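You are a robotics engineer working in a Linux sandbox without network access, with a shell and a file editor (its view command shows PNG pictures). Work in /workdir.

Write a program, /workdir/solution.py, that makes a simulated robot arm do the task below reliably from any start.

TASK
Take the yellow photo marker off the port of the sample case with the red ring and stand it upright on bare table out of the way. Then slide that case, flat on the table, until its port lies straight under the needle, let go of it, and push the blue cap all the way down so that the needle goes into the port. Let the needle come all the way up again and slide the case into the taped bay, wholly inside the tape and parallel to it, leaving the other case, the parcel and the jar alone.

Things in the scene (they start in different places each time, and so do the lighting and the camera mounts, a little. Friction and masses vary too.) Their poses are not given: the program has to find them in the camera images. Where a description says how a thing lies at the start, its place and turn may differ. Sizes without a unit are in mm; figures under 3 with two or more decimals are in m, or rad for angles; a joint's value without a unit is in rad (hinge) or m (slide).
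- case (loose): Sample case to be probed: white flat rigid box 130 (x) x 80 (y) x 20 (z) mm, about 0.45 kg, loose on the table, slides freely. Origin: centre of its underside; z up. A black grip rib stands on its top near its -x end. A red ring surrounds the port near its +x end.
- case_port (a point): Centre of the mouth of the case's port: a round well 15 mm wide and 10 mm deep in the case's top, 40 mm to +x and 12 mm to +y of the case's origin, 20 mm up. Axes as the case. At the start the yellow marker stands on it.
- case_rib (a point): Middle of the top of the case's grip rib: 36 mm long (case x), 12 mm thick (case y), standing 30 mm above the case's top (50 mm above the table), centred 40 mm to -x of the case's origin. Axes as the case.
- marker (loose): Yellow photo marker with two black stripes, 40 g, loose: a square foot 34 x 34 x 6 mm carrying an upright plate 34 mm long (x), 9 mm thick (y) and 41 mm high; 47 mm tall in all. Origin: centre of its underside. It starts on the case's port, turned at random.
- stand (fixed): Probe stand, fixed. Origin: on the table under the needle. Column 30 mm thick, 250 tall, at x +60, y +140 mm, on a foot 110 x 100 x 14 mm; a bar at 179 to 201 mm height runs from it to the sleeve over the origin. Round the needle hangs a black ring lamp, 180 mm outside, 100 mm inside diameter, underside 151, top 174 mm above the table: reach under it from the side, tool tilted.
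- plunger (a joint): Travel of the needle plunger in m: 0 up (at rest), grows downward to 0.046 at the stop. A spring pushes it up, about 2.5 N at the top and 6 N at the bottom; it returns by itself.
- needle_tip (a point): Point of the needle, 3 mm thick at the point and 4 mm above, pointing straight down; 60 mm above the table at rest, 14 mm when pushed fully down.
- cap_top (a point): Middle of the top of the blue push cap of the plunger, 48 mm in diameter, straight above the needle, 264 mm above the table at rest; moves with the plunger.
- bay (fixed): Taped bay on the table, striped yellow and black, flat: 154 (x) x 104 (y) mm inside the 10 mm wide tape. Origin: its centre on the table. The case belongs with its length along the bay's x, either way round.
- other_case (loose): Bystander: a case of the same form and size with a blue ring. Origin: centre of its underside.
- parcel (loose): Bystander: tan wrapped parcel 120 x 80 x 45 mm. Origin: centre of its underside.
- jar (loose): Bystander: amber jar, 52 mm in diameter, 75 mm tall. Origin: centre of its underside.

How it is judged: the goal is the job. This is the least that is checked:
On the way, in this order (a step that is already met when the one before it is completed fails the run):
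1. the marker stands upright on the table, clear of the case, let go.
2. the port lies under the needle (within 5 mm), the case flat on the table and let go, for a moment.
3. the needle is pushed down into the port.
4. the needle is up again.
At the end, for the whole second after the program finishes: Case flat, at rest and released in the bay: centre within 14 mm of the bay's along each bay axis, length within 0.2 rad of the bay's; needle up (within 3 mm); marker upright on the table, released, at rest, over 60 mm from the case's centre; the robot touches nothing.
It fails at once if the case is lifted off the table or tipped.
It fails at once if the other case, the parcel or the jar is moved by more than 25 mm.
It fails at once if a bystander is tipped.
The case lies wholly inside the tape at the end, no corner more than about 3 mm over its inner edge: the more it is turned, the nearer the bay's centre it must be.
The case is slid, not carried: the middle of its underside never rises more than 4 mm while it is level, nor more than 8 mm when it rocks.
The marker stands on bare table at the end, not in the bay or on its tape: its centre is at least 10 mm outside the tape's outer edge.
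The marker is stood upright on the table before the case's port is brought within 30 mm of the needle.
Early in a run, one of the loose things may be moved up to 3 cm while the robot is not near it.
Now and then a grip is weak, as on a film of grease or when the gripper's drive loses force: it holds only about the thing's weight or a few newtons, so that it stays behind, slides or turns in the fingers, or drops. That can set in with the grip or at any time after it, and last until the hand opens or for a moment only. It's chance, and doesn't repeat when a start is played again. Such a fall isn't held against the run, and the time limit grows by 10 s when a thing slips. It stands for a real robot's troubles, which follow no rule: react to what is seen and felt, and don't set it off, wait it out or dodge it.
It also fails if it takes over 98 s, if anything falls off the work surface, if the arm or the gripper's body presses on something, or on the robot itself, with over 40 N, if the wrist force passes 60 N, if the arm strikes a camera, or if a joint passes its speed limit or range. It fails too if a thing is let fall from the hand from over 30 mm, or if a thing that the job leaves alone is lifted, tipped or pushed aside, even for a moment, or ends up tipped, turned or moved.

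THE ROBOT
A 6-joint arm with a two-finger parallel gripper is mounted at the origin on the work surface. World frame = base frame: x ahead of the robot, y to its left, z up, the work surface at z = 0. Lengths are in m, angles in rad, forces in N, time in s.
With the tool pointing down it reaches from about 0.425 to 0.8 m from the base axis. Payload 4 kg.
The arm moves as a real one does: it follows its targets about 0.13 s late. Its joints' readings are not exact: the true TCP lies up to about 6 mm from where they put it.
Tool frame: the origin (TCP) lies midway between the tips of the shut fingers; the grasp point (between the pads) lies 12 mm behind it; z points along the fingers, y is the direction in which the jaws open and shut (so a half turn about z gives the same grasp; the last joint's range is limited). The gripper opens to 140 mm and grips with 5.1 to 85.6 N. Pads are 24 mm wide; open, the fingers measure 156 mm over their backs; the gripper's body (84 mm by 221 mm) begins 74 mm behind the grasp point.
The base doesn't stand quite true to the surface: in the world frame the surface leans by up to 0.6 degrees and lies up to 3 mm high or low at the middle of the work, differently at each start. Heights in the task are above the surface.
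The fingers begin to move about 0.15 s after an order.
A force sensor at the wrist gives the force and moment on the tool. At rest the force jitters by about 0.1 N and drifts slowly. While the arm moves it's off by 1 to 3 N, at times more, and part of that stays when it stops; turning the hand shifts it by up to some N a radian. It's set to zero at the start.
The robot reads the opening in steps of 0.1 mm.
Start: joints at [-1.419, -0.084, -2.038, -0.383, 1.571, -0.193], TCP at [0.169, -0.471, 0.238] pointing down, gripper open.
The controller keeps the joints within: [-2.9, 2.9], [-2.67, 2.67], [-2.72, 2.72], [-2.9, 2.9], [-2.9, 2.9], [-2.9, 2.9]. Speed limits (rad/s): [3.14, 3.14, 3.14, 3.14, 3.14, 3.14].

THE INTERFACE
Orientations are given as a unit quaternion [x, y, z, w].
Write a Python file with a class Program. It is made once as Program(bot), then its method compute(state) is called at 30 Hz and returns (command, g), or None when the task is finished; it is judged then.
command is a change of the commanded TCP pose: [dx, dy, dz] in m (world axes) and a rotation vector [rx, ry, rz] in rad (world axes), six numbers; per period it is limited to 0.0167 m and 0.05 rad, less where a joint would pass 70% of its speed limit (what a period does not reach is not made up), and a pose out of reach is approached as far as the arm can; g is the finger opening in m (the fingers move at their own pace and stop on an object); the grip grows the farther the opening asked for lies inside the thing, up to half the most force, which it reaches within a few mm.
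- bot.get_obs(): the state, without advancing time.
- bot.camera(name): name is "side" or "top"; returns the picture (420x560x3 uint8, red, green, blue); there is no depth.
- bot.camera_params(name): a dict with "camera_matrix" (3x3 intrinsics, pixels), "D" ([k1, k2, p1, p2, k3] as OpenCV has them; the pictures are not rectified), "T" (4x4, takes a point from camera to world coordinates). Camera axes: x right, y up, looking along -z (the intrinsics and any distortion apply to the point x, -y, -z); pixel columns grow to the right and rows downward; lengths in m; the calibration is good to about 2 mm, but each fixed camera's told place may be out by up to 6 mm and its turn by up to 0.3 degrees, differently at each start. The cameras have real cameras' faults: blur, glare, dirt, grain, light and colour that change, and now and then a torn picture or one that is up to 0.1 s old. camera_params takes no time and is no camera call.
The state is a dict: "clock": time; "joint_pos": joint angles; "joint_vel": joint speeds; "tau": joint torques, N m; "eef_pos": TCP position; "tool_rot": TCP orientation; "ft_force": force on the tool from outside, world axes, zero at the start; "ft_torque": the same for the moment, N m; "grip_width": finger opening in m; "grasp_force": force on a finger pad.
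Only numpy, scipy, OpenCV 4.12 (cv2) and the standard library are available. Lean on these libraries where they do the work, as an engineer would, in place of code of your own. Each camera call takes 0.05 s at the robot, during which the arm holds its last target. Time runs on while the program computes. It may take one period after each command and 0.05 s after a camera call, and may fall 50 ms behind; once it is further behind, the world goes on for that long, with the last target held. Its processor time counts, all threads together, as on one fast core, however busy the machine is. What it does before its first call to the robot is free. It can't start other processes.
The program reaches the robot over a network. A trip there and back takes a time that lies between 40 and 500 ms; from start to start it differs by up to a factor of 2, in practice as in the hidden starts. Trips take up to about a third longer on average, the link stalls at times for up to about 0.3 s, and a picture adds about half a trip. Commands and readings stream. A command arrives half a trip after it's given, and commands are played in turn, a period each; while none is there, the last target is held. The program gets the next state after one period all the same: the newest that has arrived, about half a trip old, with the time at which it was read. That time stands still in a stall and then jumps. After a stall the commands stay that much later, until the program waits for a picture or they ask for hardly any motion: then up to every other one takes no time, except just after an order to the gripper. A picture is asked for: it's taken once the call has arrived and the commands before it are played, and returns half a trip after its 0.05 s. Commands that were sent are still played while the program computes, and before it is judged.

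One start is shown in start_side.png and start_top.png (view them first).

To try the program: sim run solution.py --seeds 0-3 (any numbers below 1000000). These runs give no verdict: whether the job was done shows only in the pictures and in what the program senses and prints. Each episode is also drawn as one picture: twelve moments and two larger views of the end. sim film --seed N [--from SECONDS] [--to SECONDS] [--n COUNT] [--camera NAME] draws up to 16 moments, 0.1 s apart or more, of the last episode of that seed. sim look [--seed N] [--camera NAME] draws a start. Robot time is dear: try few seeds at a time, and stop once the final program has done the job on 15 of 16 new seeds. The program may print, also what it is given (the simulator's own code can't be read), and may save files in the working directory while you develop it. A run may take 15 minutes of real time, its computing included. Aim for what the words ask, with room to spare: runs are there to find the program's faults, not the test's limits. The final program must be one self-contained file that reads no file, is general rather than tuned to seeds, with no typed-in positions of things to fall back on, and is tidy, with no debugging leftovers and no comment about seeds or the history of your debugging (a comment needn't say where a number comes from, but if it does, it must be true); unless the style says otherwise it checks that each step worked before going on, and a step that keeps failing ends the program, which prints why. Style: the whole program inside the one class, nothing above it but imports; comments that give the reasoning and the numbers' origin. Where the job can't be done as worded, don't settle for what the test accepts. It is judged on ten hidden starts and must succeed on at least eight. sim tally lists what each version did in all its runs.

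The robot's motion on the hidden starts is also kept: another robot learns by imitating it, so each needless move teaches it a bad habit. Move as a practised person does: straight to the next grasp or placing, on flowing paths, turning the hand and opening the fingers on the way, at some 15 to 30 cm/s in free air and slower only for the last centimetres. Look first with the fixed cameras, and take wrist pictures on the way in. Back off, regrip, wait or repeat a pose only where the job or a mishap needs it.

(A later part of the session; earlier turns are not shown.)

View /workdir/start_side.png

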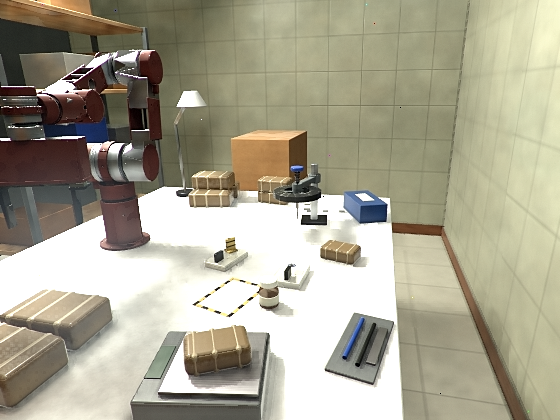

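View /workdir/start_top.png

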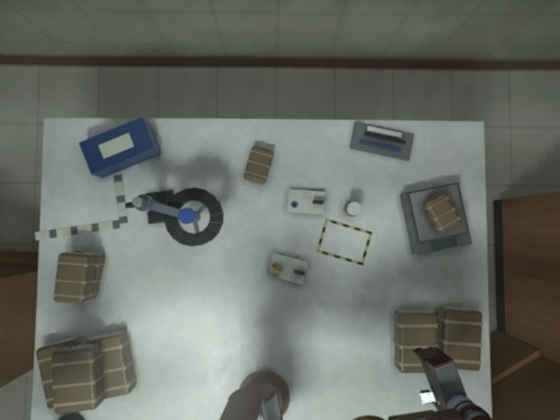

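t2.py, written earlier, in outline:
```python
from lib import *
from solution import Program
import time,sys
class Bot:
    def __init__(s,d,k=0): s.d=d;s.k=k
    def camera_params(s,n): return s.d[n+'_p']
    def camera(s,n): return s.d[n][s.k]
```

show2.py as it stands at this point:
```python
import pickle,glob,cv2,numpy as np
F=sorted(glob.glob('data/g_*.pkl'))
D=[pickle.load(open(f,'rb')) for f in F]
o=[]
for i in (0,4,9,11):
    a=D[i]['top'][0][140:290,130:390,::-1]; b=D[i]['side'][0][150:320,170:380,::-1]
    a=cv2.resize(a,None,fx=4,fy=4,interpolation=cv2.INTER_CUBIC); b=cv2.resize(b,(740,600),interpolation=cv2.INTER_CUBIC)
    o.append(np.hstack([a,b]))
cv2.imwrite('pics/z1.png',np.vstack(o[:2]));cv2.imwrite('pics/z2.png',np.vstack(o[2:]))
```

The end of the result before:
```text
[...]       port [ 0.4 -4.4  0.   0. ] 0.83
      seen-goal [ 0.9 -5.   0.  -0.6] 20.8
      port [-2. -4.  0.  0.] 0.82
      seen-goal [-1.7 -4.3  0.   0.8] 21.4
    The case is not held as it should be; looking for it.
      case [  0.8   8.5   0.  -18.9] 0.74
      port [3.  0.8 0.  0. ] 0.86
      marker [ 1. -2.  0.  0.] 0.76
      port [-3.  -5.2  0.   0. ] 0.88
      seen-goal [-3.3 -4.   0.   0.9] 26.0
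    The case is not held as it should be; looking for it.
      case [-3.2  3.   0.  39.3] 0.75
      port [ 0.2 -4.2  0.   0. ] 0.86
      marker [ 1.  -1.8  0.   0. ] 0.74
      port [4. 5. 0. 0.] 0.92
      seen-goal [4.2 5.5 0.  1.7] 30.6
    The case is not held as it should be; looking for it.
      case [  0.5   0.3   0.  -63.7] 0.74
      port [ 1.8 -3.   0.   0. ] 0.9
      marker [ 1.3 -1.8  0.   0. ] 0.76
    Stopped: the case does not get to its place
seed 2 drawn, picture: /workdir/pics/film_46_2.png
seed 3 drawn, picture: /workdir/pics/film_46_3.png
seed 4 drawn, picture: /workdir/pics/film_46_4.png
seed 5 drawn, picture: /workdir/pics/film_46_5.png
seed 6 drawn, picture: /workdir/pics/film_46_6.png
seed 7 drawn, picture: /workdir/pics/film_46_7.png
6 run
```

```bash
cd /workdir; cat > hole.py <<'E'
from t2 import *
import os
def load(f):
    L,P,C,_=pickle.load(open(f,'rb'))
    return L,P,C
def mk(C,p):
    V=Program(Bot({'top_p':C['top'],'side_p':C['side'],p['cam']:[p['im']],'st':p['st']}));V.state=p['st'];V.poses={k:v.copy() for k,v in p['poses'].items()};V.cameras['side']['shift']=p['shift'].copy();return V
def under(P): return [p for p in P if p['cam']=='top' and 'bring_case<probe' in p['tag'] and 'regrip' not in p['tag']]
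if __name__=='__main__':
  O=[]
  for f in sorted(glob.glob('runs/*.pkl'),key=os.path.getmtime):
    L,P,C=load(f);u=under(P)
    p=u[-1];V=mk(C,p);v=V.look('top')[0];c=V.project('top',p['poses']['stand'][:3]+(0,0,.02));o=(c-(19,15)).astype(int)
    im=p['im'][o[1]:o[1]+32,o[0]:o[0]+32,::-1].astype(np.float32);im=(im/np.percentile(im,95)*230).clip(0,255).astype(np.uint8)
    im=cv2.resize(im,None,fx=14,fy=14,interpolation=cv2.INTER_CUBIC);m=cv2.resize(v.seen[o[1]:o[1]+32,o[0]:o[0]+32],None,fx=14,fy=14,interpolation=0).astype(np.uint8)
    cv2.drawContours(im,cv2.findContours(m,cv2.RETR_LIST,1)[0],-1,(0,255,0));cv2.circle(im,tuple(((c-o+.5)*14).astype(int)),45,(255,0,0));cv2.putText(im,f,(5,15),0,.5,(0,255,255));O.append(im)
  O+=[O[0]*0]*(-len(O)%4)
  cv2.imwrite('pics/z1.png',np.vstack([np.hstack(O[i:i+4]) for i in range(0,len(O),4)]))
E
python3 hole.py
```

View /workdir/pics/z1.png

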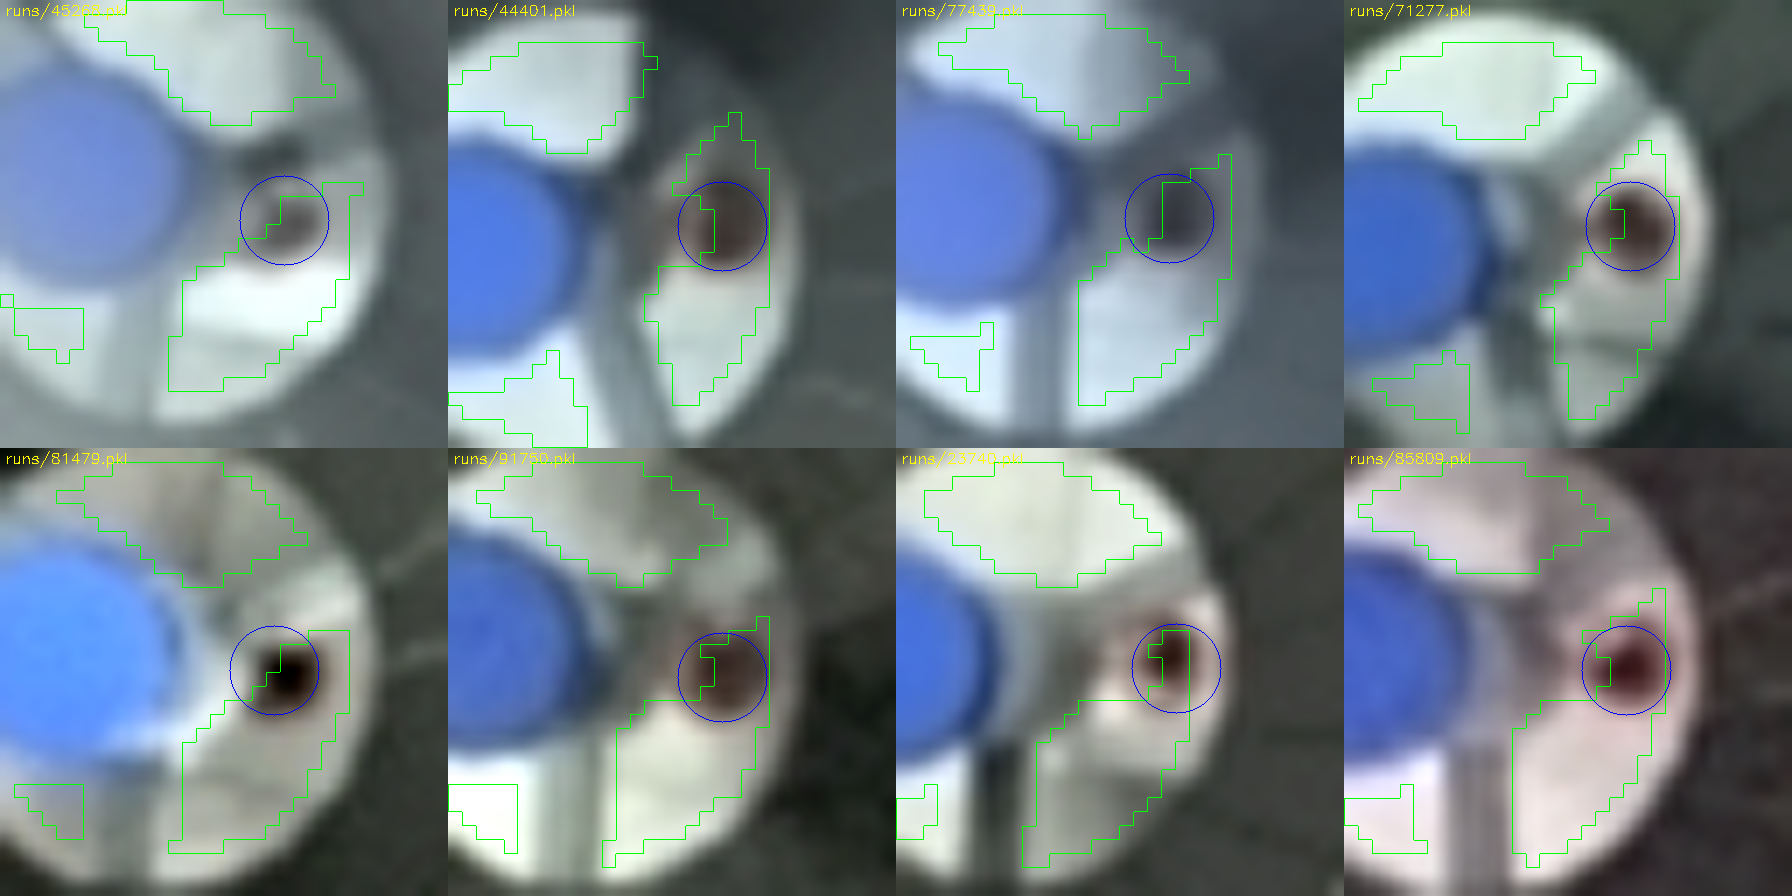

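```bash
cd /workdir; cat > hole2.py <<'E'
from hole import *
from scipy.optimize import least_squares
from scipy.special import erfc
def vis_map(V,sig=1.0):
    S=4;c=np.zeros((420*S//2,560*S//2),np.uint8);c=np.zeros((420*S,560*S),np.uint8)
    for pts,_ in V.models['stand'][0]:
        cv2.fillConvexPoly(c,cv2.convexHull(np.rint(((V.project('top',V.place(pts,V.poses['stand']))+.5)*S-.5)*16).astype(np.int32)),255,8,4)
    return 1-cv2.GaussianBlur(cv2.resize(c,(560,420),interpolation=cv2.INTER_AREA).astype(np.float32)/255,(0,0),sig)
def est(V,im,ref,vis,guess,mode,win=3.5):
    c=V.project('top',guess[:3]+(0,0,.02));J=np.array([V.project('top',guess[:3]+(0,0,.02)+d)-c for d in np.eye(3)[:2]*.001]).T
    F=V.opponents(im);Rf=V.opponents(ref);p=c.copy()
    for it in range(3):
        X,Y=np.meshgrid(np.arange(-8,9)+int(round(p[0])),np.arange(-8,9)+int(round(p[1])));v=vis[Y,X];f=F[Y,X];r=Rf[Y,X]
        w=np.exp(-((X-p[0])**2+(Y-p[1])**2)/(4*win**2))*(v**2 if 'r' in mode else v**6)
        def res(q):
            d=np.hypot(X-q[0],Y-q[1]);T=np.log(1-.72*v*.5*erfc((d-2.95)/1.414/1.05))
            cols=[np.ones_like(d),X-p[0],Y-p[1],T]+([v] if 'r' in mode else [1-v])
            A=np.stack([(k*w).ravel() for k in cols],1);y=((f[...,0]-(r[...,0] if 'r' in mode else 0))*w).ravel()
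            x=np.linalg.lstsq(A,y,rcond=None)[0];res.k=x[3];e=y-A@x
            if 'c' in mode:
                A=np.stack([(k*w).ravel() for k in [np.ones_like(d),v*np.exp(-d*d/2/2.8**2)]],1);y=((f[...,2]-r[...,2])*w).ravel()*3
                e=np.r_[e,y-A@np.linalg.lstsq(A,y,rcond=None)[0]]
            return e
        s=least_squares(res,p,diff_step=1e-4);p=s.x
    return guess[:2]*1e3+np.linalg.solve(J,p-c),res.k,np.sqrt(2*s.cost)
if __name__=='__main__':
  for f in sorted(glob.glob('runs/*.pkl'),key=os.path.getmtime):
    L,P,C=load(f);u=under(P);V=mk(C,u[0]);vis=vis_map(V);N=V.poses['stand'];print(f)
    # port from hand at first grip
    g=[p for p in P if p['tag'].startswith('look<grip_rib')][0];G=mk(C,g);q=est(G,g['im'],P[0]['im'],vis,g['poses']['case'],'')
    G.poses['case'][:2]=q[0]/1e3;G.note_hold()
    for p in u+[p for p in P if 'bring_case<park' in p['tag']][:1]:
        G.state=p['st'];e=G.case_in_hand();park='park' in p['tag']
        print('  ','park' if park else (e-N)[:2]*1e3,*['%s %s k%.1f e%.2f |'%(m,r[0]-e[:2]*1e3,*r[1:]) for m in(('',) if park else('','c','r','rc')) for r in[est(V,p['im'],P[0]['im'],vis,e if park else N,m)]])
E
python3 hole2.py
```

```text
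runs/45268.pkl
   [0.1 1.2]  [ 2.  -2.7] k0.6 e0.36 | c [ 1.9 -2.6] k0.6 e0.39 | r [ 2.4 -1.6] k0.6 e0.39 | rc [ 2.3 -1.6] k0.6 e0.43 |
   [-0.7  1.6]  [ 2.4 -3.1] k0.6 e0.37 | c [ 2.3 -2.9] k0.6 e0.40 | r [ 2.7 -2. ] k0.6 e0.39 | rc [ 2.5 -2. ] k0.6 e0.43 |
   [-1.7  1.9]  [ 2.9 -0.2] k0.6 e0.45 | c [ 2.8 -0.1] k0.6 e0.48 | r [ 3. -0.] k0.7 e0.46 | rc [ 2.8 -0. ] k0.6 e0.52 |
   [-2.4  1.9]  [ 2.8 -1.1] k0.6 e0.46 | c [ 2.7 -1.1] k0.6 e0.49 | r [ 2.8 -0.8] k0.6 e0.48 | rc [ 2.6 -0.8] k0.6 e0.52 |
   [-2.6  2. ]  [ 3.5 -0.2] k0.7 e0.44 | c [ 3.4 -0.3] k0.7 e0.47 | r [ 3.6 -0.2] k0.7 e0.47 | rc [ 3.4 -0.3] k0.7 e0.51 |
   [-3.6  2.1]  [ 3.4 -1.1] k0.6 e0.44 | c [ 3.3 -1.1] k0.6 e0.47 | r [ 3.3 -0.9] k0.6 e0.46 | rc [ 3.2 -1. ] k0.6 e0.50 |
runs/44401.pkl
   [-0.2  0.7]  [-0.1 -1.5] k0.6 e0.57 | c [-0.4 -0.9] k0.6 e0.63 | r [-0.2 -1.1] k0.7 e0.57 | rc [-0.4 -0.6] k0.7 e0.66 |
   park  [-1.7  0.2] k0.7 e0.39 |
runs/77439.pkl
   [-0.3  1.9]  [ 0.9 -2.4] k0.6 e0.28 | c [ 0.7 -2.5] k0.6 e0.35 | r [ 1.1 -0.9] k0.8 e0.35 | rc [ 1.  -1.1] k0.8 e0.44 |
   park  [ 0.6 -1.4] k0.8 e0.36 |
runs/71277.pkl
   [0.5 1.7]  [-0.5  0.6] k0.7 e0.34 | c [-0.4  0.6] k0.7 e0.37 | r [-0.6  1.3] k0.8 e0.41 | rc [-0.4  1.3] k0.8 e0.46 |
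   [ 0.7 -0.7]  [-0.6  0.2] k0.9 e0.49 | c [-0.8  0.2] k0.9 e0.56 | r [-0.7  0.7] k0.9 e0.54 | rc [-0.8  0.6] k0.9 e0.64 |
   park  [-1.9  1.3] k0.8 e0.57 |
runs/81479.pkl
   [-0.8  0.6]  [ 0.6 -2.2] k1.1 e0.63 | c [ 0.5 -2.6] k1.1 e0.82 | r [ 0.1 -3. ] k1.1 e0.79 | rc [-0.  -3.3] k1.1 e0.96 |
   park  [-2.4 -3.1] k0.7 e0.47 |
runs/91750.pkl
   [0.6 1.9]  [ 0.5 -2.3] k0.9 e0.45 | c [ 0.6 -1.7] k0.9 e0.58 | r [ 0.6 -0.8] k0.9 e0.70 | rc [ 0.8 -0.3] k0.9 e0.81 |
   [-0.3  1.9]  [ 1.7 -1.5] k0.7 e0.41 | c [ 1.9 -0.6] k0.7 e0.51 | r [ 1.9 -0. ] k0.8 e0.56 | rc [2.1 0.4] k0.8 e0.65 |
   [-2.   0.5]  [ 1.2 -2.7] k0.7 e0.43 | c [ 1.2 -2.1] k0.7 e0.55 | r [ 1.2 -1.9] k0.7 e0.53 | rc [ 1.2 -1.3] k0.7 e0.67 |
   [-0.4  1.1]  [ 1.1 -1.5] k0.7 e0.39 | c [ 1.6 -0.6] k0.7 e0.49 | r [ 1.2 -0.3] k0.7 e0.48 | rc [1.7 0.2] k0.8 e0.58 |
   park  [ 1.4 -0.9] k1.0 e0.38 |
runs/23740.pkl
   [0.9 0.1]  [ 1.2 -0.3] k0.9 e0.45 | c [ 1.3 -0.5] k0.9 e0.58 | r [ 1.  -0.1] k0.9 e0.58 | rc [ 1.  -0.5] k0.9 e0.76 |
   [0.2 3.5]  [-0.   0.5] k0.9 e0.45 | c [0.2 0.9] k0.9 e0.57 | r [0.1 0.7] k0.9 e0.52 | rc [0.3 1.1] k0.9 e0.69 |
   [-1.4  1.3]  [ 0.4 -0.2] k1.0 e0.51 | c [ 0.5 -0.2] k1.0 e0.73 | r [0.3 0.1] k1.0 e0.57 | rc [0.3 0. ] k1.0 e0.85 |
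   [0.1 1.8]  [1.1 1.5] k0.9 e0.46 | c [1.2 1.4] k0.9 e0.61 | r [0.8 1.4] k0.9 e0.53 | rc [0.8 1.3] k0.9 e0.74 |
   [0.8 9.5]  [-0.7 -3.2] k0.9 e0.38 | c [-0.5 -2.6] k0.9 e0.49 | r [-0.1 -2.4] k0.9 e0.48 | rc [-0.1 -2. ] k0.9 e0.63 |
   [0.2 3.8]  [-0.3 -1.8] k0.9 e0.44 | c [-0.2 -1.8] k0.9 e0.60 | r [-0.3 -1.6] k0.9 e0.52 | rc [-0.3 -1.7] k0.9 e0.71 |
   [ 0.6 -1.1]  [ 1.5 -6.4] k1.1 e0.34 | c [ 1.6 -6.5] k1.1 e0.43 | r [ 1.1 -6.5] k1.1 e0.47 | rc [ 1.1 -6.5] k1.1 e0.59 |
   [0.  3.9]  [-0.3 -2.6] k1.1 e0.55 | c [-0.3 -2.6] k1.1 e0.77 | r [-0.4 -2.5] k1.0 e0.63 | rc [-0.5 -2.5] k1.0 e0.89 |
   [-0.9  1.6]  [-0.2 -4.9] k0.8 e0.42 | c [-0.2 -5.2] k0.8 e0.49 | r [-0.4 -4.7] k0.8 e0.51 | rc [-0.5 -5.1] k0.8 e0.61 |
   [2.6 6. ]  [ 2.5 -2.5] k1.1 e0.38 | c [ 2.4 -2.5] k1.1 e0.50 | r [ 2.2 -2.8] k1.0 e0.48 | rc [ 2.1 -2.7] k1.0 e0.66 |
runs/85809.pkl
   [-0.9  1.3]  [-0.5 -0.7] k0.7 e0.28 | c [-0.4 -0.5] k0.7 e0.42 | r [-0.4 -0.1] k0.7 e0.34 | rc [-0.4 -0.2] k0.7 e0.50 |
   [0.1 0.9]  [-1.   0.3] k0.8 e0.39 | c [-0.9  1. ] k0.8 e0.68 | r [-0.9  0.8] k0.8 e0.46 | rc [-0.8  1.2] k0.8 e0.77 |
   [ 2.4 -5. ]  [-0.6  0.2] k0.9 e0.30 | c [-0.2  0.1] k0.9 e0.67 | r [-0.6  0.8] k0.9 e0.38 | rc [-0.2  0.5] k0.9 e0.77 |
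   [0.4 8.1]  [ 1.  -3.1] k0.7 e0.23 | c [ 1.  -2.6] k0.7 e0.36 | r [ 0.9 -2. ] k0.8 e0.35 | rc [ 0.9 -2.1] k0.8 e0.48 |
   [0.3 0.8]  [ 0.5 -2.6] k1.0 e0.62 | c [ 0.5 -2.1] k1.0 e1.07 | r [ 0.4 -1.9] k1.0 e0.71 | rc [ 0.4 -1.7] k1.0 e1.19 |
   park  [ 2.2 -2.6] k0.9 e0.51 |
```

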